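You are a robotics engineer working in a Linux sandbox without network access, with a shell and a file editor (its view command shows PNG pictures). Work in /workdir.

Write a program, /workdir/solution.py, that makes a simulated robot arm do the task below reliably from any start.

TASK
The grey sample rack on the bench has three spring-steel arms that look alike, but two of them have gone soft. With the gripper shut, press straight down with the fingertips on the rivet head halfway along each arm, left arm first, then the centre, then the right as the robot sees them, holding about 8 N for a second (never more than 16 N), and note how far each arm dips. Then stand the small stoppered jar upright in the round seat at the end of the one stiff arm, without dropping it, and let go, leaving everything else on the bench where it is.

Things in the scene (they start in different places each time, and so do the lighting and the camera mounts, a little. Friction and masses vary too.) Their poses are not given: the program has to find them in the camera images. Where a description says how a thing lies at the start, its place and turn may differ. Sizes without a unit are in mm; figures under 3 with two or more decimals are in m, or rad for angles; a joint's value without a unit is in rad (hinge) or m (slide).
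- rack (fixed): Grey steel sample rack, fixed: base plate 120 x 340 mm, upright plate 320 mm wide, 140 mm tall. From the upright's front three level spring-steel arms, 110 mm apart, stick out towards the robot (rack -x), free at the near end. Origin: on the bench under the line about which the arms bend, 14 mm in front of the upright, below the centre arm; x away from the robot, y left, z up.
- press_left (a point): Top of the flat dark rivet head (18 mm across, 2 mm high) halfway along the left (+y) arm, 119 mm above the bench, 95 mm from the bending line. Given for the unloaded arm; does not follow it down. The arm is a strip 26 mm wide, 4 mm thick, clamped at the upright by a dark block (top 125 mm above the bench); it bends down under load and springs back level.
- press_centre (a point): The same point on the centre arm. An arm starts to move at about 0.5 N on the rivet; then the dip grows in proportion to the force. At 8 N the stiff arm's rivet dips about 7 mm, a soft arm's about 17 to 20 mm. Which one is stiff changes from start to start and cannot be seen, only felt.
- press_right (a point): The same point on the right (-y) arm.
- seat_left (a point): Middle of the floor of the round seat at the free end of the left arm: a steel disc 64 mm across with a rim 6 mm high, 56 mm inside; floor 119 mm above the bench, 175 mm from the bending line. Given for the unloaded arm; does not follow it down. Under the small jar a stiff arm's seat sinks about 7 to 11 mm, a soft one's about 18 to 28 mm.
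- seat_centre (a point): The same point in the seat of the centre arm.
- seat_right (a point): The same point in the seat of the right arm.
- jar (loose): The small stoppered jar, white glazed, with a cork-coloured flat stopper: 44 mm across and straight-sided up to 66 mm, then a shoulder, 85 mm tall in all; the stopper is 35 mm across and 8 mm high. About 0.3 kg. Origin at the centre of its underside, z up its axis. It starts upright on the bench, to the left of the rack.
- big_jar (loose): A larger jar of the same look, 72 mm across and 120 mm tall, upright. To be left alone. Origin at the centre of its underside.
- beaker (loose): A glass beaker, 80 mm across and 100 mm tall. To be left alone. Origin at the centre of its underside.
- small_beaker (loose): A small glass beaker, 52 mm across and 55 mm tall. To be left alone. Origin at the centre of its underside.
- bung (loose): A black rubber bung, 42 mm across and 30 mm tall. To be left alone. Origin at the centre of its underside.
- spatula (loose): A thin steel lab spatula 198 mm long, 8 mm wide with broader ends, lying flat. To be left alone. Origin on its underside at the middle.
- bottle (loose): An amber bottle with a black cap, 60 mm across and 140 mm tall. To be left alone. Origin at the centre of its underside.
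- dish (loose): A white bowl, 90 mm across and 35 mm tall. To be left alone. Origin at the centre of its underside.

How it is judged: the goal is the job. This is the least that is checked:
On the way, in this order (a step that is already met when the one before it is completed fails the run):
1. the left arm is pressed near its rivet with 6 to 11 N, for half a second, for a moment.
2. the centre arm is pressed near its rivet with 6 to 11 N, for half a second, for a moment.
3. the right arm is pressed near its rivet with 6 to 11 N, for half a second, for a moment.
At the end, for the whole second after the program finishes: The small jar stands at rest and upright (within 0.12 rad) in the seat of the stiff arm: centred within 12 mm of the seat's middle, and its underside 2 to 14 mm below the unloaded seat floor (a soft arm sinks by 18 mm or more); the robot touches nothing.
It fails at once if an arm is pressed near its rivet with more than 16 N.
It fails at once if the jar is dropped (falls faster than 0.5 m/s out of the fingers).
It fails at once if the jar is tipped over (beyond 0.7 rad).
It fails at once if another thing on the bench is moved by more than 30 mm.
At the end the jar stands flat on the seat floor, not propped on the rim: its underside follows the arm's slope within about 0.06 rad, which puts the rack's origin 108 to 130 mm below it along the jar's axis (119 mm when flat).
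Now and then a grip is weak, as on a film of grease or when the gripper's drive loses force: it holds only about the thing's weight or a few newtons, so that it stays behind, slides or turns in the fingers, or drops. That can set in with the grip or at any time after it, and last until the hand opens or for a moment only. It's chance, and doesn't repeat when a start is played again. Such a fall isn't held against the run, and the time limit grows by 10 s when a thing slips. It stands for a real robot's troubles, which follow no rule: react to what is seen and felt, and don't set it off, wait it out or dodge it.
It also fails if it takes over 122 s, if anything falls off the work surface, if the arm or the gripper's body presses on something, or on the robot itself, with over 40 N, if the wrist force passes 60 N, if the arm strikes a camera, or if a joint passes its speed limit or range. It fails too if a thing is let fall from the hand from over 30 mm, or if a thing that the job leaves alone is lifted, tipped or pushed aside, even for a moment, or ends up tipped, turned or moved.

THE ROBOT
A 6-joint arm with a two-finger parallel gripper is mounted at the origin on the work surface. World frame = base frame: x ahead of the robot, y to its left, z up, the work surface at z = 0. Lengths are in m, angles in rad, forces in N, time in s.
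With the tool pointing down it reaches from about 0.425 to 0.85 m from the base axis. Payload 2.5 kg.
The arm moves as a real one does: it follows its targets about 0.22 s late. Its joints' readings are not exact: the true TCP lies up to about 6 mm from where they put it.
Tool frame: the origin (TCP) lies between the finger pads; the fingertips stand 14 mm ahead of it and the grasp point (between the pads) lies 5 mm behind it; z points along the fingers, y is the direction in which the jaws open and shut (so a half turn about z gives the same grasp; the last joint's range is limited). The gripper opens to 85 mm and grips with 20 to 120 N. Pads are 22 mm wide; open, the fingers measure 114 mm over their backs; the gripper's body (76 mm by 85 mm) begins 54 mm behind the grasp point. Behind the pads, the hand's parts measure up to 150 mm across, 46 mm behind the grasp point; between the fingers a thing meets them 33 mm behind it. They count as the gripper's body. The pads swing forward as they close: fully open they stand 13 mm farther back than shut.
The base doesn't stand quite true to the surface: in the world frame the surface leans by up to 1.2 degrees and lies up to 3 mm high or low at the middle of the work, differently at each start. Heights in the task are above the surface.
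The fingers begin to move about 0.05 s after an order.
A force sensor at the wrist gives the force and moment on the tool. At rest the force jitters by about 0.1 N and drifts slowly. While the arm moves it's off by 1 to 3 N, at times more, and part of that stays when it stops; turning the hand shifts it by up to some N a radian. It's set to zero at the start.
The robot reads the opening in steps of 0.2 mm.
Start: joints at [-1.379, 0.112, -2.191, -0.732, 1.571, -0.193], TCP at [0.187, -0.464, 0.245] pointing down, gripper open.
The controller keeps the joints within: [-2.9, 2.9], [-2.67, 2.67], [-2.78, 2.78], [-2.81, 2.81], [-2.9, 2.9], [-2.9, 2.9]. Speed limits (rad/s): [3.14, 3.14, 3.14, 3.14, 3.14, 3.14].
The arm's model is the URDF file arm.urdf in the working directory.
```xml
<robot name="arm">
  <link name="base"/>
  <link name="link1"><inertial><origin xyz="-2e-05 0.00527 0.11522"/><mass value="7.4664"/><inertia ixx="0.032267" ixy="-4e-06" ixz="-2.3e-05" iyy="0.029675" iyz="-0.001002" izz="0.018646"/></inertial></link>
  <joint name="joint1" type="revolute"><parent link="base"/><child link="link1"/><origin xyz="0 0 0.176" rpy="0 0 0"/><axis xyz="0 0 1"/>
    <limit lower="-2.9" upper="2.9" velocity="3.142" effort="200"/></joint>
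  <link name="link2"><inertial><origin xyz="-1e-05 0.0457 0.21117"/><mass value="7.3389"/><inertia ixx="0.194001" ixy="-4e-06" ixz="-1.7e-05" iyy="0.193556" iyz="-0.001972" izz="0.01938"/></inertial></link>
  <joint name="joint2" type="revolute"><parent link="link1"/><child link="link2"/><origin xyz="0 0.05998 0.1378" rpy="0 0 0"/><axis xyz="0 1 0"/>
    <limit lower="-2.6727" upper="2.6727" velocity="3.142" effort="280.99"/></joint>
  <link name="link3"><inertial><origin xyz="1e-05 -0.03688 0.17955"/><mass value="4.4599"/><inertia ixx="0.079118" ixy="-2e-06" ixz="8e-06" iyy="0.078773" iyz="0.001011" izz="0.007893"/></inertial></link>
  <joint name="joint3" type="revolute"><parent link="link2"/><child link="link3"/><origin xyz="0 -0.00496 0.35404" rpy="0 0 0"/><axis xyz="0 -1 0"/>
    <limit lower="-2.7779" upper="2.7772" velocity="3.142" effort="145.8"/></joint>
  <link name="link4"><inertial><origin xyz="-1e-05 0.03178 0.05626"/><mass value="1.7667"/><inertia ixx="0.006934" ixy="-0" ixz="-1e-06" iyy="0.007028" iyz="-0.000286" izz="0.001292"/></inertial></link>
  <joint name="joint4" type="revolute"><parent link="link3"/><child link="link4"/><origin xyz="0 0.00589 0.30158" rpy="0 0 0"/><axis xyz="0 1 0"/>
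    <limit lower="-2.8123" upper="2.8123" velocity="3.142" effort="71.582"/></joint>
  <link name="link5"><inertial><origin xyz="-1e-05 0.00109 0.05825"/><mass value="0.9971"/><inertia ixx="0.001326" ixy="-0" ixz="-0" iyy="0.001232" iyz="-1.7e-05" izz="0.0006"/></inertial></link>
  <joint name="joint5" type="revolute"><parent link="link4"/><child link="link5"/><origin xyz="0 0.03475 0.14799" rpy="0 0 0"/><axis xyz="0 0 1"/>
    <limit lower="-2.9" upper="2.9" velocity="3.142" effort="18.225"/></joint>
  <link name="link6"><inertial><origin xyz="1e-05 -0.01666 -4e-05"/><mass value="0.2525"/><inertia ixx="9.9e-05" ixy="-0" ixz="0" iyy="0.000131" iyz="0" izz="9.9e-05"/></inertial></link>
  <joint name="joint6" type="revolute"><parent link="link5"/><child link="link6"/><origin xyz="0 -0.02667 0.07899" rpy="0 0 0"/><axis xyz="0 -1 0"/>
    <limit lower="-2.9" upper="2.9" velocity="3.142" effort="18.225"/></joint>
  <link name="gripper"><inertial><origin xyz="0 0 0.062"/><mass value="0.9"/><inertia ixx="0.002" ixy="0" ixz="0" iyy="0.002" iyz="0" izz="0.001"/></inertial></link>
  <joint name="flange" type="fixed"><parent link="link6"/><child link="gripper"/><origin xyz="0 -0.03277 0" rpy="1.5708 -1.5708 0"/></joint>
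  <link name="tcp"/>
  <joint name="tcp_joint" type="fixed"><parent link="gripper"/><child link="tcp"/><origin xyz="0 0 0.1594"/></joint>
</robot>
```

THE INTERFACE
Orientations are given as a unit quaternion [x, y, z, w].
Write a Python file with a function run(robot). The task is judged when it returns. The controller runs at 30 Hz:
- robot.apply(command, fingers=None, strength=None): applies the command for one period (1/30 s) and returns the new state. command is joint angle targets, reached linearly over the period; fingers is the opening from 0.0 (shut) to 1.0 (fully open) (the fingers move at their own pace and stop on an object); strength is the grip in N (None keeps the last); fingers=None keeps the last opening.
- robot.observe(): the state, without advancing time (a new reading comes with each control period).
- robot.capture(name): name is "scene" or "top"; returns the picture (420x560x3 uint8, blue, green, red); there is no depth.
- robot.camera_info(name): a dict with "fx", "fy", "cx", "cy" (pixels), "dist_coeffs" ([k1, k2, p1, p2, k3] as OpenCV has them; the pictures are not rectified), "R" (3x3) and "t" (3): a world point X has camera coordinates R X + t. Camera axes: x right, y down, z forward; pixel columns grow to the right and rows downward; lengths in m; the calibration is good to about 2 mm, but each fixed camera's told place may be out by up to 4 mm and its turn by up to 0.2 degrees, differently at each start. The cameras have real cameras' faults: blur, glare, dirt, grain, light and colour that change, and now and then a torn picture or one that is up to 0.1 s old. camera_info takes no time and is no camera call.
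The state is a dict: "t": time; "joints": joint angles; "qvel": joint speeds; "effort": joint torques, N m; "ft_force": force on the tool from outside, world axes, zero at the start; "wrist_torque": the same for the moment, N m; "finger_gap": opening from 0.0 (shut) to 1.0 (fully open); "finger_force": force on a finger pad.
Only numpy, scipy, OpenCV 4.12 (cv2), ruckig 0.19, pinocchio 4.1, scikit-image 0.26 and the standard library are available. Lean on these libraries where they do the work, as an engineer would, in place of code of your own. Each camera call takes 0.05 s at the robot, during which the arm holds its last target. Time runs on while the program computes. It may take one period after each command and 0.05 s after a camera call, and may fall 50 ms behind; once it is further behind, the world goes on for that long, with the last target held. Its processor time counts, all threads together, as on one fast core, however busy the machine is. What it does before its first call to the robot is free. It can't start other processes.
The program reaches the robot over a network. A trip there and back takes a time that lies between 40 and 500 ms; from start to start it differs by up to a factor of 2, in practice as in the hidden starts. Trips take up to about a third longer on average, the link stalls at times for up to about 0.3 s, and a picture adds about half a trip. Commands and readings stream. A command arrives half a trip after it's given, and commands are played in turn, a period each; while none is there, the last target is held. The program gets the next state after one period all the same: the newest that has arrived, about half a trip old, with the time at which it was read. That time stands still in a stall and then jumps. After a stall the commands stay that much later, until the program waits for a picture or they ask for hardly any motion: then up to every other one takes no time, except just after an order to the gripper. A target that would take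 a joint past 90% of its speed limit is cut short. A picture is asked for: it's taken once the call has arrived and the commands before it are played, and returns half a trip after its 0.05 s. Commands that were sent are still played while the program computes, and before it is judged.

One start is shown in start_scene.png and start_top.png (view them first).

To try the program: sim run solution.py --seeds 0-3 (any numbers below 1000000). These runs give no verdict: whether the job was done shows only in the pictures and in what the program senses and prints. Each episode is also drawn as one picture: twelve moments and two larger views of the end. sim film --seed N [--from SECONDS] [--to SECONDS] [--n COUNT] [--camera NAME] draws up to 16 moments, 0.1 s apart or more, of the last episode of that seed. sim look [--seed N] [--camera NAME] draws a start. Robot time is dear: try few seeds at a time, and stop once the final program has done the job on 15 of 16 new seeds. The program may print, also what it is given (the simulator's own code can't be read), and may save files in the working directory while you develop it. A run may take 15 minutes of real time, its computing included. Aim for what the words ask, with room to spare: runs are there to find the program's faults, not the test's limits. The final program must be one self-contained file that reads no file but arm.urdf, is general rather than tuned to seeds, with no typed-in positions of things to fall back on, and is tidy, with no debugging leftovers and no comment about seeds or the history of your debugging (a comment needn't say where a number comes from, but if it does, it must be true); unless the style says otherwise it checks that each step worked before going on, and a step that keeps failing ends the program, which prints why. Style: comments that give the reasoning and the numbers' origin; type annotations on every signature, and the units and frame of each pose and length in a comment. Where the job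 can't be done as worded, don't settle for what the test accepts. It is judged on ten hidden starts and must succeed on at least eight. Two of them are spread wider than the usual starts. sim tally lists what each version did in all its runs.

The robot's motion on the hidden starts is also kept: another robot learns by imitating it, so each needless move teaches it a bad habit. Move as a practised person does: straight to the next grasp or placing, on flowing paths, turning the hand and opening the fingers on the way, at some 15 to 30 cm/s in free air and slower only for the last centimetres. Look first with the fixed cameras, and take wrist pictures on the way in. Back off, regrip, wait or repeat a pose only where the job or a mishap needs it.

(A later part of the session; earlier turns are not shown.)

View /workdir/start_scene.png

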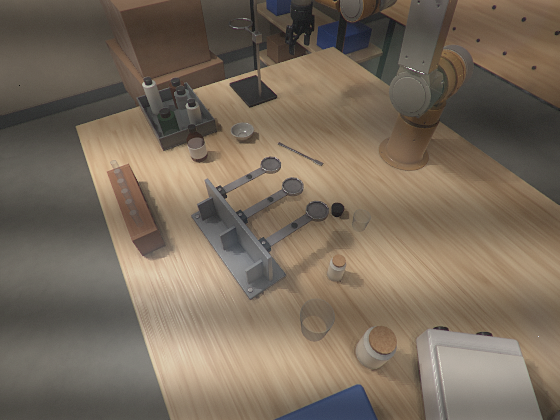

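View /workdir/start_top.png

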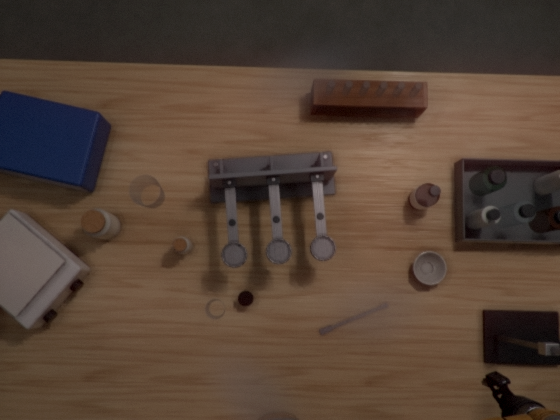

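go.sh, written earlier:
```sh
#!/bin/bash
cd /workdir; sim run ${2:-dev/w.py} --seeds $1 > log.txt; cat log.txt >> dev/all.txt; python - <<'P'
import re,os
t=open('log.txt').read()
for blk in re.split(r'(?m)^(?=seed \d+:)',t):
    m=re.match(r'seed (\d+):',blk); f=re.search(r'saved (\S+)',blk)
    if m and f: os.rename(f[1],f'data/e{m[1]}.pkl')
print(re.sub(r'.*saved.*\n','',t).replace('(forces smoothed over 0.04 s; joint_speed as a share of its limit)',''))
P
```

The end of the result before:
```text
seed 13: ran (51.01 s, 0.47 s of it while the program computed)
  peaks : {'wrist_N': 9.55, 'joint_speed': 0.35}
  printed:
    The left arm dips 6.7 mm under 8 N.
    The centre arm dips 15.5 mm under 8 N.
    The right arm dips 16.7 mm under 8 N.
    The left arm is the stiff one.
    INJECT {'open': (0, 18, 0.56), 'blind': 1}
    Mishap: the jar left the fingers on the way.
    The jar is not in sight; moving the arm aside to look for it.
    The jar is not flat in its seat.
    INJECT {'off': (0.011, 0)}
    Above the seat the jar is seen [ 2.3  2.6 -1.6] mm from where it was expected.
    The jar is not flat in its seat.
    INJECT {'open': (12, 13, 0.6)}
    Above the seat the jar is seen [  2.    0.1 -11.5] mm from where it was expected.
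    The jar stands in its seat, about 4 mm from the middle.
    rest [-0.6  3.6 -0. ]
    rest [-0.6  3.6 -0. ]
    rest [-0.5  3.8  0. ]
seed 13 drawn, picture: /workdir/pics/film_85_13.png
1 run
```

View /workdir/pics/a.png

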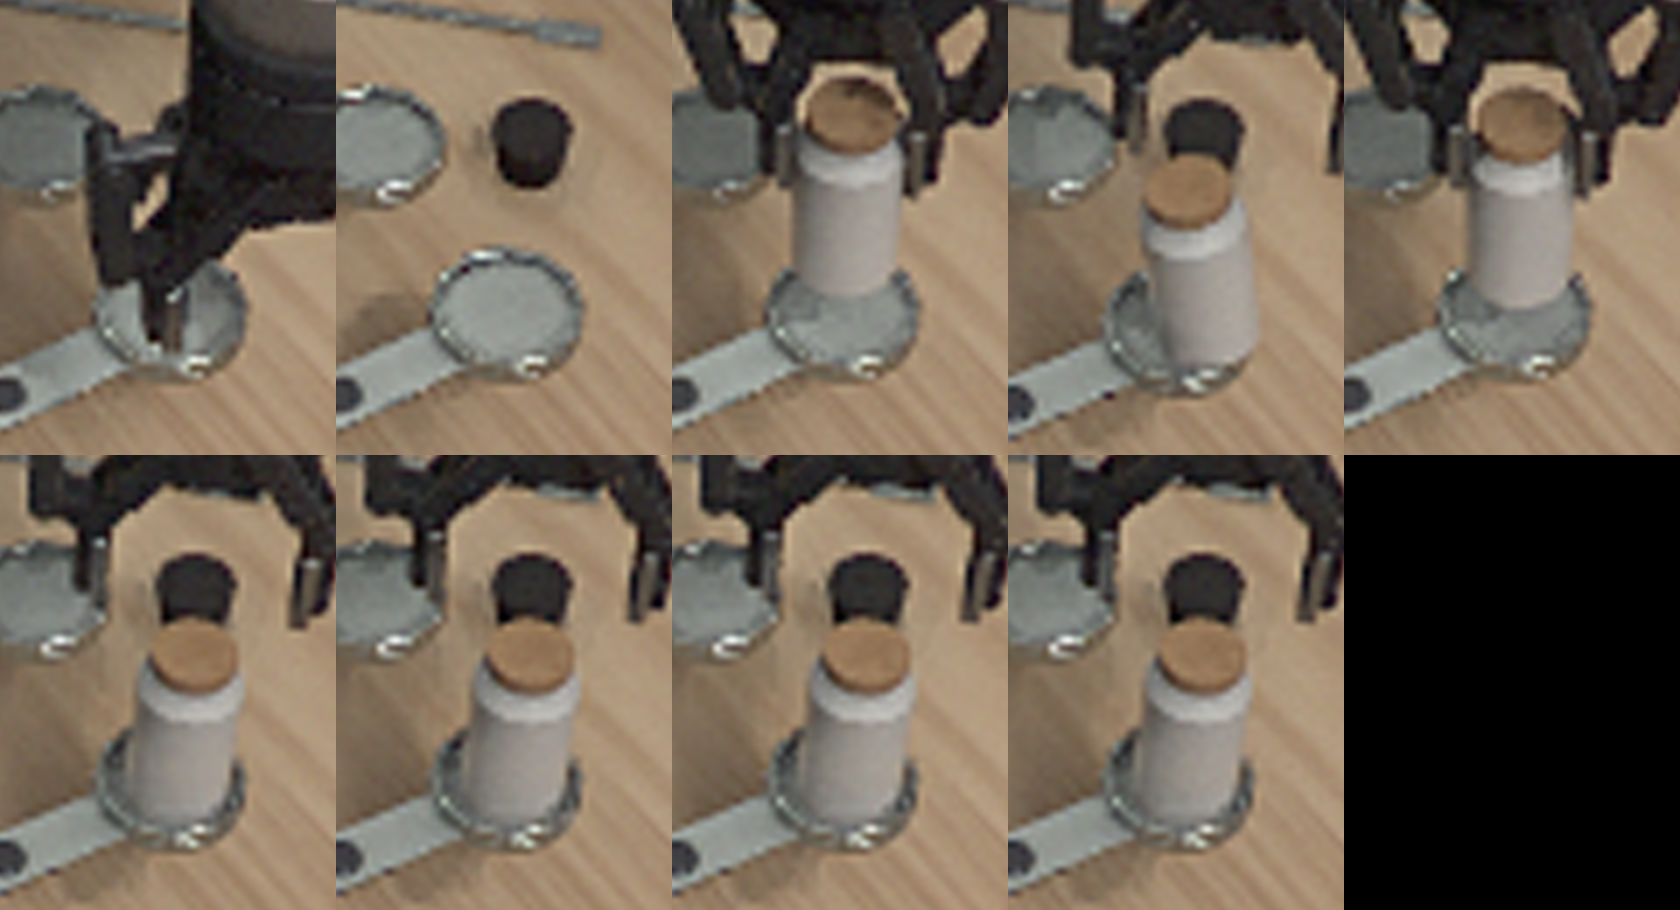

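```bash
cd /workdir && sed -n 1,560p solution.py
```

```bash
cd /workdir && sed -n 560,1130p solution.py; cat dev/go.sh; cat dev/plan.txt
```

```text
"""Feel which of the rack's three spring arms is stiff, and stand the small jar in its seat.

1. Both fixed cameras find the rack and the jar.
2. The shut fingers press each rivet with 8 N. The dip tells stiff from soft, and the height of
   first touch ties the pictures to the arm's own joint readings.
3. The jar is picked up, the hand turning or leaning if things crowd it, and carried above the
   stiff arm's seat. It has only 6 mm of play there, less than the cameras' and the arm's errors
   together, so one picture of the held jar above the seat aims the last centimetres.
4. A last picture checks the result. After a slip the jar is found again and picked up anew.

Units: m, rad, s, N, and px in pictures. Poses are pin.SE3, mapping from their own frame to:
  world  the base frame, as the arm's joint readings give it (the default);
  rack   origin on the bench under the bending line, x away from the robot, y left, z up;
  tool   origin at the TCP, z along the fingers, y the way the jaws shut;
  jar    origin at the centre of its underside, z up its axis.
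Sizes of things and of the gripper come from the task description unless a comment says otherwise.
"""

from collections.abc import Callable, Sequence
from dataclasses import dataclass
from typing import Any

import cv2
import numpy as np
import pinocchio as pin
from scipy.optimize import least_squares

cv2.setNumThreads(1)  # all threads' time is charged, so more of them gain nothing

Array = np.ndarray
X, Y, Z = np.eye(3)
HALF_TURN = pin.SE3(np.diag([-1.0, -1.0, 1.0]), np.zeros(3))  # about z
PERIOD = 1 / 30  # s, one command
CAMERAS = ("top", "scene")
WITHIN_REACH = ((0.2, -0.5), (0.85, 0.65))  # m, world: (x, y) corners of the bench that is searched

# The rack (m, rack frame).
ARM_NAMES = ("left", "centre", "right")
ARM_Y = (0.11, 0.0, -0.11)
RIVET_X, SEAT_X = -0.095, -0.175
ARM_MIDDLE_X = (RIVET_X + SEAT_X) / 2  # the point that stands for an arm in a picture
FLOOR_Z = 0.119  # top of a rivet and floor of a seat, unloaded
STRIP_Z = FLOOR_Z - 0.004  # middle of the 4 mm strip under the 2 mm rivet head
RIM_Z = FLOOR_Z + 0.006
RIVET_RADIUS, SEAT_RADIUS, STRIP_HALF_WIDTH = 0.009, 0.032, 0.013
SEAT_PLAY = 0.006  # (56 mm inside the rim - 44 mm of jar) / 2

# The springs, at the rivet.
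PRESS_FORCE = 8.0  # N
PRELOAD = 0.5  # N, before an arm starts to move
STIFFEST, SOFTEST = 1150.0, 330.0  # N/m, a little beyond 7.5 N over 7 mm and over 20 mm

# The jar (m, jar frame).
JAR_RADIUS, JAR_SIDE_Z, JAR_TOP_Z = 0.022, 0.066, 0.085
CORK_RADIUS, CORK_BOTTOM_Z = 0.0175, 0.077
JAR_WEIGHT = 2.9  # N

# The hand.
TIP = 0.014  # m, fingertips ahead of the TCP
STROKE = 0.085  # m, full opening
OPENING = 0.070  # m: 13 mm of room on each side of the jar, twice the aiming error
GRIP = 60.0  # N, half the gripper's range and 20 times the jar's weight
GRASP_BEHIND = 0.005  # m, grasp point behind the TCP
GRASP_Z = 0.059  # m, grasp point above the jar's underside: the palm, 33 mm up, clears the cork by 7 mm
# m/N: an upward load makes the servos yield upwards, and outwards from the base (from trial presses).
GIVE_UP, GIVE_OUT = 0.00019, 0.00017
# m, rack frame: the carried jar's underside. It clears the upright (140 mm), and the rims even if
# the jar slides until it hangs by its stopper.
CARRY_Z = RIM_Z + 0.038
ATTEMPTS = 4  # at picking and placing: at 20 s each at most they fit in the time limit

# Least match quality of a first sighting. In trial pictures an arm gave 0.21 or more, and the jar,
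# in plain view, 0.31 or more.
ARM_CLEAR, JAR_CLEAR = 0.15, 0.27
CORK_STROKES = 6  # of the 15 on the cork in a slanting view: enough to know the jar by


class Failure(Exception):
    """A step failed for good; the message says why."""


def turn(axis: Array, angle: float) -> Array:
    """Rotation matrix of `angle` (rad) about the unit vector `axis`."""
    return pin.exp3(axis * angle)


def moved(offset: Array) -> pin.SE3:
    """A pure translation by `offset` (m)."""
    return pin.SE3(np.eye(3), offset)


def at(frame: pin.SE3, x: float, y: float, z: float) -> Array:
    """World position (m) of the point (x, y, z) (m) of `frame`."""
    return frame.act(np.array([x, y, z]))


def hand_down(frame: pin.SE3, yaw: float = 0.0) -> Array:
    """Tool rotation (world) pointing down `frame`'s z, the jaws `yaw` (rad) from its x axis."""
    return frame.rotation @ turn(Z, yaw) @ np.column_stack([-Y, -X, -Z])


# ---------------------------------------------------------------------------------------- pictures


@dataclass
class Camera:
    """A pinhole camera with OpenCV's lens distortion."""

    pose: pin.SE3  # camera frame to world, m
    focal: Array  # (fx, fy), px
    centre: Array  # (cx, cy), px
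    distortion: Array  # k1, k2, p1, p2, k3

    @staticmethod
    def from_info(info: dict[str, Any]) -> "Camera":
        """The camera as robot.camera_info tells it."""
        pose = pin.SE3(np.array(info["R"], float), np.array(info["t"], float)).inverse()
        return Camera(pose, np.array([info["fx"], info["fy"]]), np.array([info["cx"], info["cy"]]),
                      np.array(info["dist_coeffs"], float))

    def corrected(self, shift: Array, twist: Array) -> "Camera":
        """This camera shifted (m) and turned (rotation vector, rad), both in world axes."""
        pose = pin.SE3(pin.exp3(twist) @ self.pose.rotation, self.pose.translation + shift)
        return Camera(pose, self.focal, self.centre, self.distortion)

    def project(self, points: Array) -> Array:
        """Pixels (..., 2) of world points (..., 3) in m.

        Written out because cv2.projectPoints also builds a Jacobian, too slow for whole grids.
        """
        local = (points - self.pose.translation) @ self.pose.rotation
        x, y = local[..., 0] / local[..., 2], local[..., 1] / local[..., 2]
        k1, k2, p1, p2, k3 = self.distortion
        r2 = x * x + y * y
        radial = 1 + r2 * (k1 + r2 * (k2 + r2 * k3))
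        bent = np.stack([x * radial + 2 * p1 * x * y + p2 * (r2 + 2 * x * x),
                         y * radial + 2 * p2 * x * y + p1 * (r2 + 2 * y * y)], -1)
        return bent * self.focal + self.centre

    def slope(self, frame: pin.SE3) -> Array:
        """How `frame`'s origin moves in the picture as it moves along its axes: (2, 3), px/m."""
        origin, step = frame.translation, 0.001
        return (self.project(origin + step * frame.rotation.T) - self.project(origin)).T / step


@dataclass
class Outline:
    """The edges that a thing should show in a picture, as short strokes."""

    strokes: Array  # (stroke, point, 3), world, m
    changes: Array  # (stroke, 3): unit change of a View's tones inwards across it; zero if unknown

    @staticmethod
    def of(frame: pin.SE3, known: Sequence[tuple[Array, Sequence[float]]], unknown: Sequence[Array]) -> "Outline":
        """From strokes in `frame` (m), those in `known` anticlockwise and with their change of tone."""
        parts = [*((s, np.array(c) / np.linalg.norm(c)) for s, c in known), *((s, np.zeros(3)) for s in unknown)]
        strokes = np.concatenate([s for s, _ in parts]) @ frame.rotation.T + frame.translation
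        return Outline(strokes, np.concatenate([np.tile(c, (len(s), 1)) for s, c in parts]))


class View:
    """A picture as brightness and two colour differences.

    All three are logarithms, so exposure and colour cast only add constants, which drop out of
    the gradients. Colour is weighted up: it, not brightness, tells jar and steel from wood.
    """

    def __init__(self, camera: Camera, picture: Array) -> None:
        self.camera = camera
        blue, green, red = cv2.split(np.log(picture.astype(np.float32) + 10))  # 10 tames dark grain
        self.tones = cv2.merge([cv2.GaussianBlur((blue + 2 * green + red) / 4, (0, 0), 0.6),
                                cv2.GaussianBlur(3 * (red - green), (0, 0), 0.9),
                                cv2.GaussianBlur(2 * (green - blue), (0, 0), 0.9)])
        self.gradients = gradients(self.tones)

    def match(self, outline: Outline, low: Sequence[float], high: Sequence[float]) -> tuple[Array, float]:
        """Slide `outline` onto the picture's edges.

        Tries shifts from `low` to `high` (px). Returns the best (px) and its quality: how far its
        edge score (0 to 1) stands above that of a typical shift.
        """
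        pixels = self.camera.project(outline.strokes)
        middles, along = (pixels[:, 1:] + pixels[:, :-1]) / 2, np.diff(pixels, axis=1)
        lengths = np.linalg.norm(along, axis=-1, keepdims=True)
        normals = (along[..., ::-1] * [1, -1] / lengths).astype(np.float32)
        weights = lengths.sum((1, 2)) / lengths.sum()

        def search(start: Array, stop: Array, step: float) -> tuple[Array, Array]:
            """The best shift on a grid from `start` to `stop` (px), and all the scores."""
            axes = [np.arange(a, b + step / 2, step) for a, b in zip(start, stop)]
            shifts = np.stack(np.meshgrid(*axes), -1).reshape(-1, 2)
            where = (middles.reshape(1, -1, 2) + shifts[:, None]).astype(np.float32)
            across = sum(cv2.remap(g, where, None, cv2.INTER_CUBIC).reshape(-1, *middles.shape[:2], 3)
                         * normals[..., i, None] for i, g in enumerate(self.gradients))
            change = across.mean(2)  # grain cancels along a stroke
            edge = np.where(outline.changes.any(1), (change * outline.changes).sum(-1),
                            np.linalg.norm(change, axis=-1))
            scores = edge / (abs(edge) + 0.08) @ weights  # saturating, so no glint outvotes the rest
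            return shifts[scores.argmax()], scores

        best, coarse = search(np.array(low), np.array(high), 1.0)
        best, _ = search(best - 0.75, best + 0.75, 0.25)
        best, fine = search(best - 0.16, best + 0.16, 0.08)
        return best, float(fine.max() - np.median(coarse))


def gradients(image: Array) -> tuple[Array, Array]:
    """Change of `image` per pixel, along its columns' and its rows' index."""
    return cv2.Scharr(image, -1, 1, 0, scale=1 / 32), cv2.Scharr(image, -1, 0, 1, scale=1 / 32)


def arc(centre: Array, radius: float, start: float, stop: float, count: int) -> Array:
    """A level arc (m, rad) as `count` strokes of four points."""
    angles = start + (stop - start) * (np.arange(count)[:, None] + np.linspace(0, 1, 4)) / count
    return centre + radius * np.stack([np.cos(angles), np.sin(angles), 0 * angles], -1)


def circle(centre: Array, radius: float) -> Array:
    """24 points (m) round a level circle."""
    return arc(centre, radius, 0, 2 * np.pi, 24)[:, 0]


def line(start: Array, stop: Array, count: int) -> Array:
    """A straight edge (m) as `count` strokes of four points."""
    share = (np.arange(count)[:, None] + np.linspace(0, 1, 4)) / count
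    return start + (stop - start) * share[..., None]


def arm_outline(camera: Camera, rack: pin.SE3, index: int) -> Outline:
    """Edges of one spring arm of the rack (world pose) as `camera` sees it: rivet, seat and strip."""
    y, quarter = ARM_Y[index], np.pi / 2
    eye = rack.actInv(camera.pose.translation) - [SEAT_X, y, 0]
    near = np.arctan2(eye[1], eye[0])
    rivet = arc(np.array([RIVET_X, y, FLOOR_Z - 0.001]), RIVET_RADIUS, 0, 2 * np.pi, 6)
    # A silhouette runs along the top of a thing's far side and the bottom of its near side.
    # The rivet counts twice: it is small, but the cleanest edge.
    strokes = [rivet, rivet,
               arc(np.array([SEAT_X, y, RIM_Z]), SEAT_RADIUS, near + quarter, near + 3 * quarter, 8),
               arc(np.array([SEAT_X, y, STRIP_Z + 0.001]), SEAT_RADIUS, near - quarter, near + quarter, 8)]
    for side in (STRIP_HALF_WIDTH, -STRIP_HALF_WIDTH):
        z = STRIP_Z - 0.002 * np.sign((eye[1] - side) * side)
        strokes.append(line(np.array([-0.04, y + side, z]), np.array([-0.135, y + side, z]), 3))
    return Outline.of(rack, [], strokes)


def jar_outline(camera: Camera, jar: pin.SE3) -> Outline:
    """Edges of the jar (world pose) as `camera` sees it.

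    The body may be lighter or darker than what is behind it. But the cork is always the redder,
    and darker than the white shoulder; asking for that keeps fingers from passing for the jar.
    """
    redder, redder_and_darker = (0, 2, 1), (-2, 2, 1)
    if camera.pose.rotation[2, 2] < -0.95:  # looking straight down, only the cork is distinct
        return Outline.of(jar, [(arc(JAR_TOP_Z * Z, CORK_RADIUS, 0, 2 * np.pi, 10), redder)], [])
    eye, quarter = jar.actInv(camera.pose.translation), np.pi / 2
    near = np.arctan2(eye[1], eye[0])
    side = JAR_RADIUS * np.array([-np.sin(near), np.cos(near), 0])
    back = arc(JAR_TOP_Z * Z, CORK_RADIUS, near + quarter, near + 3 * quarter, 5), redder
    front = arc(CORK_BOTTOM_Z * Z, CORK_RADIUS, near - 1.3, near + 1.3, 5), redder_and_darker
    body = [arc(0.001 * Z, JAR_RADIUS, near - quarter, near + quarter, 6),
            line(side + 0.003 * Z, side + JAR_SIDE_Z * Z, 4),
            line(-side + 0.003 * Z, -side + JAR_SIDE_Z * Z, 4)]
    return Outline.of(jar, [back, front, front], body)  # the cleanest edge counts twice


def rack_points(rack: pin.SE3) -> Array:
    """Points (world, m) on those edges of the rack that a hand or the jar could run into."""
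    def edge(start: Sequence[float], stop: Sequence[float]) -> Array:
        """Points at most 10 mm apart from `start` to `stop` (m, rack frame)."""
        return np.linspace(start, stop, int(np.linalg.norm(np.subtract(stop, start)) / 0.01) + 2)

    # The upright's top and left end; then each arm's strip, seat and clamp (its width read from pictures).
    parts = [edge((0.014, -0.16, 0.14), (0.014, 0.16, 0.14)), edge((0.02, 0.16, 0.03), (0.02, 0.16, 0.14))]
    for y in ARM_Y:
        parts += [edge((0.0, y + side, z), (SEAT_X, y + side, z))
                  for side in (STRIP_HALF_WIDTH, -STRIP_HALF_WIDTH) for z in (STRIP_Z - 0.002, FLOOR_Z)]
        parts += [circle(np.array([SEAT_X, y, z]), SEAT_RADIUS) for z in (STRIP_Z - 0.002, RIM_Z)]
        parts.append(edge((-0.01, y - 0.018, RIM_Z), (-0.01, y + 0.018, RIM_Z)))
    return np.concatenate(parts) @ rack.rotation.T + rack.translation


def in_plain_view(camera: Camera, rack: pin.SE3, jar: Array) -> bool:
    """Whether no part of the rack comes between `camera` and the cork of a jar at `jar` (world, m)."""
    cork = jar + JAR_TOP_Z * Z
    sight = (camera.pose.translation - cork) / np.linalg.norm(camera.pose.translation - cork)
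    return bool(np.linalg.norm(np.cross(rack_points(rack) - cork, sight), axis=1).min() > CORK_RADIUS)


class Plan:
    """A grid on the bench, onto which pictures are redrawn so that things have their true size."""

    CELL = 0.003  # m, about one pixel of either camera

    def __init__(self, frame: pin.SE3, low: Sequence[float], high: Sequence[float]) -> None:
        """Covers (x, y) from `low` to `high` (m) of `frame`; rows run along x, columns along y."""
        self.up = frame.rotation[:, 2]
        cells = np.mgrid[low[0]:high[0]:self.CELL, low[1]:high[1]:self.CELL].transpose(1, 2, 0)
< truncated lines 298-314 >
...m)."""
        half = int(radius / self.CELL) + 2
        rows, columns = np.mgrid[-half:half + 1, -half:half + 1] * self.CELL
        return np.hypot(rows, columns), np.arctan2(rows, columns)

    def rings(self, image: Array, radius: float, faint: float = 0.04) -> Array:
        """How well (up to 1) edges follow a circle of `radius` (m) around each cell.

        Doubled edge angles make light-on-dark and dark-on-light count alike. Edges with less than
        `faint` contrast per cell count little.
        """
        gx, gy = gradients(image)
        xx, xy, yy = (cv2.transform(g, np.ones((1, 3))) for g in (gx * gx, gx * gy, gy * gy))
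        energy = xx + yy + faint**2
        distance, bearing = self.polar(radius)
        ring = np.exp(-0.5 * ((distance - radius) / (0.7 * self.CELL)) ** 2)
        ring /= ring.sum()
        return (cv2.filter2D((xx - yy) / energy, -1, ring * np.cos(2 * bearing))
                + cv2.filter2D(2 * xy / energy, -1, ring * np.sin(2 * bearing)))


def agree(maps: Sequence[Array], slack: int = 1) -> Array:
    """Mean of the cameras' score maps, each free to move `slack` cells for its calibration error."""
    widened = [cv2.dilate(m, None, iterations=slack) for m in maps]
    return cv2.GaussianBlur(sum(widened) / len(maps), (0, 0), 0.5 + 0.5 * slack)


def search_rack(views: Sequence[View], plan: Plan) -> pin.SE3:
    """Rough rack pose (world): three seat-sized and three rivet-sized circles in the rack's pattern."""
    images = [plan.draw(view, FLOOR_Z) for view in views]
    seats = agree([plan.rings(image, SEAT_RADIUS - 0.001) for image in images])
    rivets = agree([plan.rings(image, RIVET_RADIUS) for image in images])

    def beside(scores: Array, offset: Array) -> Array:
        """For each cell, the score found `offset` (m, world) away from it."""
        shift = np.array([[1, 0, -offset[1] / plan.CELL], [0, 1, -offset[0] / plan.CELL]])
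        return cv2.warpAffine(scores, shift, scores.shape[::-1])

    found = []
    for yaw in np.arange(-0.7, 0.71, 0.025):  # the arms point towards the robot, give or take 40 deg
        rotation = turn(Z, yaw)
        arm = seats + 0.5 * beside(rivets, rotation @ X * (RIVET_X - SEAT_X))
        scores = sum(beside(arm, rotation @ Y * y) for y in ARM_Y)
        found.append((scores.max(), pin.SE3(rotation, plan.peak(scores) - rotation @ X * SEAT_X)))
    return max(found, key=lambda item: item[0])[1]


def search_jar(views: Sequence[View], plan: Plan, rack: pin.SE3) -> Array:
    """Rough place (world, m) of what looks most like the upright jar.

    Its cork is a circle of known size and height that is redder than its surroundings on every
    side; the big jar's cork is too wide to pass. An arm of the rack may hide it from one camera,
    which halves its score, so the best few places are told apart by the jar's whole outline.
    """
    distance, bearing = plan.polar(0.025)
    disc = distance < CORK_RADIUS - 0.0025
    sides = [(abs(distance - JAR_RADIUS) < 0.003) & (np.cos(bearing - b) > 0.7) for b in np.arange(4) * np.pi / 2]
    maps = []
    for view in views:
        image = plan.draw(view, JAR_TOP_Z)
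        red = image[..., 1] + 0.5 * image[..., 2]
        inner, *outer = (cv2.filter2D(red, -1, mask / mask.sum()) for mask in (disc, *sides))
        redder = np.clip((inner - np.max(outer, 0)) / 0.3, -1, 1)  # 0.3 is a plainly seen cork
        maps.append(np.maximum(redder + plan.rings(image, CORK_RADIUS), 0))
    scores, found = agree(maps, slack=2), []
    for _ in range(5):
        place = plan.peak(scores)
        qualities = np.array([view.match(jar_outline(view.camera, moved(place)), (-5, -5), (5, 5))[1]
                              for view in views])
        in_view = [in_plain_view(view.camera, rack, place) for view in views]
        merit = scores.max() + qualities.sum() + 2 * min(qualities[in_view], default=0.0)
        found.append(((qualities.min() > JAR_CLEAR, merit), place))  # seen by both cameras comes first
        scores[plan.distance(place) < 2 * JAR_RADIUS] = 0
    return max(found, key=lambda item: item[0])[1]


def search_vessels(views: Sequence[View], rack: pin.SE3, jar: Array) -> Array:
    """Points (world, m) on the walls of the tall round things near the jar at `jar` (world, m)."""
    # Radius of the rim that is seen, then the thing's radius and height (m): the small beaker, the
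    # beaker, and the big jar, whose cork's radius is read from pictures.
    kinds = [(0.025, 0.026, 0.055), (0.039, 0.040, 0.100), (0.028, 0.036, 0.120)]
    plan = Plan(pin.SE3(rack.rotation, jar), (-0.24, -0.24), (0.24, 0.3))  # a leaning hand reaches left
    # Both cameras must see the rim in the same place, which rules out shadows. Glass is faint.
    maps = np.array([np.min([agree([plan.rings(plan.draw(view, height), rim, faint=0.015)]) for view in views], 0)
                     for rim, _, height in kinds])
    for place in (jar, *(at(rack, SEAT_X, y, 0) for y in ARM_Y)):
        maps[:, plan.distance(place) < 0.045] = 0
    walls = [np.empty((0, 3))]
    while maps.max() > 0.4:  # in trial pictures most vessels scored more, and other things less
        kind = maps.max((1, 2)).argmax()
        place, (_, radius, height) = plan.peak(maps[kind]), kinds[kind]
        walls += [circle(place + z * Z, radius) for z in np.arange(height, 0.03, -0.02)]
        maps[kind] = 0  # there is one of each
        maps[:, plan.distance(place) < radius + 0.025] = 0
    return np.concatenate(walls)


class Survey:
    """Best estimate of the rack, the jar and the cameras from the first pictures and the touches.

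    One least-squares fit weighs the sightings against the stated errors of cameras, bench and
    arm. Results are in the frame of the joint readings, so the arm can be sent straight to them.
    """

    MIDDLE = np.array([0.55, 0.0])  # m, world: taken as the middle of the work, about which the bench leans
    # Standard deviations of the unknowns (m, rad); for errors, about half their stated bounds.
    SPREAD = np.concatenate([
        [1.0] * 5,  # rack x, y, yaw and jar x, y: free
        [0.002, 0.011, 0.011],  # bench height, and its slope along x and y
        [0.003],  # height error of the joint readings
        ([0.0025] * 3 + [0.002] * 3) * 2])  # each camera's place and turn
    PIXEL_NOISE, TOUCH_NOISE = 0.3, 0.0006  # px and m, about the scatter seen in trials

    def __init__(self, views: Sequence[View]) -> None:
        self.views = views
        self.told = [view.camera for view in views]
        world = pin.SE3.Identity()
        rack = search_rack(views, Plan(world, *WITHIN_REACH))
        # The jar starts left of the rack's middle, though not always clear of its arms.
        jar = search_jar(views, Plan(world, (WITHIN_REACH[0][0], rack.translation[1] - 0.05), WITHIN_REACH[1]), rack)
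        sightings, qualities = [], []
        for view in views:
            outlines = [arm_outline(view.camera, rack, index) for index in range(3)]
            outlines.append(jar_outline(view.camera, moved(jar)))
            shifts, quality = zip(*(view.match(outline, (-5, -5), (5, 5)) for outline in outlines))
            sightings.append(view.camera.project(self.landmarks(rack, jar)) + shifts)
            qualities.append(quality)
        self.sightings = np.array(sightings)  # px, (camera, landmark, 2)
        self.qualities = np.array(qualities)  # (camera, landmark)
        self.used = self.qualities > [ARM_CLEAR] * 3 + [JAR_CLEAR]
        in_view = np.array([in_plain_view(view.camera, rack, jar) for view in views])
        # The fit sets rack (world pose), jar (world place, m) and cameras.
        self.touches: list[tuple[int, float]] = []  # arm index, fingertip height (world, m)
        self.start = np.zeros(len(self.SPREAD))
        self.start[:5] = *rack.translation[:2], pin.log3(rack.rotation)[2], *jar[:2]
        misfit = self.fit()
        # A wrong find or a torn picture shows as weak matches or as sightings that disagree. The
        # jar's height is known, so one camera will do for it if the rack is in the other's way.
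        jar_seen = self.used[:, 3].any() and (self.qualities[in_view, 3] > 0.2).all()
        self.sound = jar_seen and self.used[:, :3].sum(1).min() >= 2 and misfit < 1.0

    @staticmethod
    def landmarks(rack: pin.SE3, jar: Array) -> Array:
        """World positions (m) of the three arms' middles and of the cork's top."""
        return np.array([*(at(rack, ARM_MIDDLE_X, y, FLOOR_Z) for y in ARM_Y),
                         jar + JAR_TOP_Z * rack.rotation[:, 2]])

    def unpack(self, values: Array) -> tuple[pin.SE3, Array, list[Camera]]:
        """The rack's pose, the jar's place (world, m) and the cameras that `values` stand for."""
        height, slope, reading_error = values[5], values[6:8], values[8]
        rack, jar = (np.append(xy, height + slope @ (xy - self.MIDDLE) + reading_error)
                     for xy in (values[0:2], values[3:5]))
        rotation = pin.exp3(np.array([slope[1], -slope[0], 0])) @ turn(Z, values[2])
        cameras = [camera.corrected(error[:3] + reading_error * Z, error[3:])
                   for camera, error in zip(self.told, values[9:].reshape(2, 6))]
        return pin.SE3(rotation, rack), jar, cameras

    def fit(self) -> float:
        """Update rack, jar and cameras; returns the worst sighting's misfit (px)."""
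        def residuals(scaled: Array) -> Array:
            rack, jar, cameras = self.unpack(self.start + scaled * self.SPREAD)
            points = self.landmarks(rack, jar)
            seen = (np.array([camera.project(points) for camera in cameras]) - self.sightings) * self.used[..., None]
            felt = np.array([at(rack, RIVET_X, ARM_Y[i], FLOOR_Z)[2] - z for i, z in self.touches])
            return np.concatenate([seen.ravel() / self.PIXEL_NOISE, felt / self.TOUCH_NOISE, scaled])

        result = least_squares(residuals, np.zeros(len(self.SPREAD)), method="lm", ftol=1e-3)
        self.rack, self.jar, self.cameras = self.unpack(self.start + result.x * self.SPREAD)
        for view, camera in zip(self.views, self.cameras):
            view.camera = camera
        return float(abs(result.fun[:self.sightings.size]).max() * self.PIXEL_NOISE)


# ------------------------------------------------------------------------------------------ grasps

# The hand at OPENING as boxes that run back from the tips (m): half-width across the jaws and along
# them, and how far behind the grasp point each begins. Pads, two steps of linkage, body, wrist; the
# linkage's thickness and the wrist's width are judged from pictures.
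HAND_BOXES = np.array([[0.011, 0.050, -0.017], [0.014, 0.060, 0.015], [0.020, 0.072, 0.030],
                       [0.038, 0.043, 0.054], [0.048, 0.048, 0.150]])


def distances_to_hand(hand: pin.SE3, points: Array) -> Array:
    """Distance (m, negative inside) from `points` (..., 3) to each of the boxes of the TCP pose `hand`."""
    local = (points - hand.translation) @ hand.rotation
    extent = np.stack([abs(local[..., 0]), abs(local[..., 1]), local[..., 2] + GRASP_BEHIND], -1)
    beyond = extent[..., None, :] - HAND_BOXES * [1, 1, -1]
    return np.linalg.norm(np.maximum(beyond, 0), axis=-1) + np.minimum(beyond.max(-1), 0)


def way_out(backwards: Array, rise: float) -> Array:
    """Shift (m) along the hand's axis `backwards` (a unit vector), after which it goes straight up.

    It ends when it has risen by `rise` (m) or gone 70 mm sideways, which takes the jar out from
    under an arm.
    """
    return backwards * min(rise / backwards[2], 0.07 / (np.hypot(*backwards[:2]) + 1e-9))


def clearance(hand: pin.SE3, points: Array) -> float:
    """Least gap (m) to `points` as the hand takes the jar out; both are in the jar frame."""
    out = way_out(-hand.rotation[:, 2], RIM_Z)
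    shifts = np.concatenate([np.linspace(0 * out, out, 7), np.linspace(out, [*out[:2], RIM_Z], 4)[1:]])
    local = points - shifts[:, None]
    sideways = np.hypot(local[..., 0], local[..., 1]) - JAR_RADIUS
    to_jar = np.maximum(sideways, abs(local[..., 2] - JAR_TOP_Z / 2) - JAR_TOP_Z / 2)
    # The boxes run back for ever, so the poses along the hand's own axis need no test.
    return float(min(to_jar.min(), distances_to_hand(hand, local[[0, 7, 8, 9]]).min()))


def past_hand(outline: Outline, camera: Camera, hand: pin.SE3) -> Outline:
    """The strokes of `outline` that the gripper's body and the wrist (TCP at `hand`, world) leave in view."""
    middles = outline.strokes.mean(1, keepdims=True)
    rays = middles + (camera.pose.translation - middles) * np.arange(0.01, 0.3, 0.01)[:, None]
    seen = distances_to_hand(hand, rays)[..., -2:].min((1, 2)) > 0
    return Outline(outline.strokes[seen], outline.changes[seen])


def plan_grasp(jar: pin.SE3, obstacles: Array) -> pin.SE3:
    """The TCP's pose (jar frame) for gripping the jar (world) among `obstacles` (world points, m).

    Straight down with the jaws along the rack's arms is best, as the hand stands so after
    pressing. Where that leaves too little room the hand turns, and if need be leans about the
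    line between its pads, which keeps them flat on the jar's side.
    """
    ample = 0.015  # m, over twice the aiming error: more room than this gains nothing
    points = (obstacles - jar.translation) @ jar.rotation
    best = (-np.inf, -np.inf, pin.SE3.Identity())  # merit, room, pose
    for lean in np.radians([0, 10, 17, 24, 32, 45, 60]):  # at 60 deg the wrist just clears the big jar
        # m: an upright hand reaches 75 mm sideways, a leaning one its length as well.
        near = points[np.hypot(points[:, 0], points[:, 1]) < 0.11 + 0.25 * np.sin(lean)]
        near = np.concatenate([near, [[1.0, 1.0, 0.0]]])  # never empty
        # A leaning palm is nearer to the cork's edge. A higher grip holds less of the jar's side.
        options = [(yaw, GRASP_Z + 0.002 * (lean > 0) + higher, higher) for higher in (0.0, 0.005)
                   for yaw in np.radians(np.arange(-180, 180, 10) if lean else np.arange(-90, 90, 10))]
        for yaw, height, higher in options:
            rotation = hand_down(pin.SE3.Identity(), yaw) @ turn(Y, lean)
            hand = pin.SE3(rotation, height * Z + GRASP_BEHIND * rotation[:, 2])
            wrist = at(jar * hand, 0, 0, -0.22)  # m, world: near the fifth joint
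            # m of room that the turn, the lean and the higher grip each have to buy.
            cost = 0.004 * abs(np.arcsin(np.sin(yaw))) + 0.008 * lean + 0.6 * higher
            out_of_reach = lean and not 0.42 < np.hypot(*wrist[:2]) < 0.8  # m from the base axis
            if out_of_reach or ample - cost <= best[0]:
                continue
            room = clearance(hand, near)
            best = max(best, (min(room, ample) - cost, room, hand), key=lambda item: item[0])
    if best[1] < -0.003:  # m: the boxes are generous, and a spring arm yields to a graze
```

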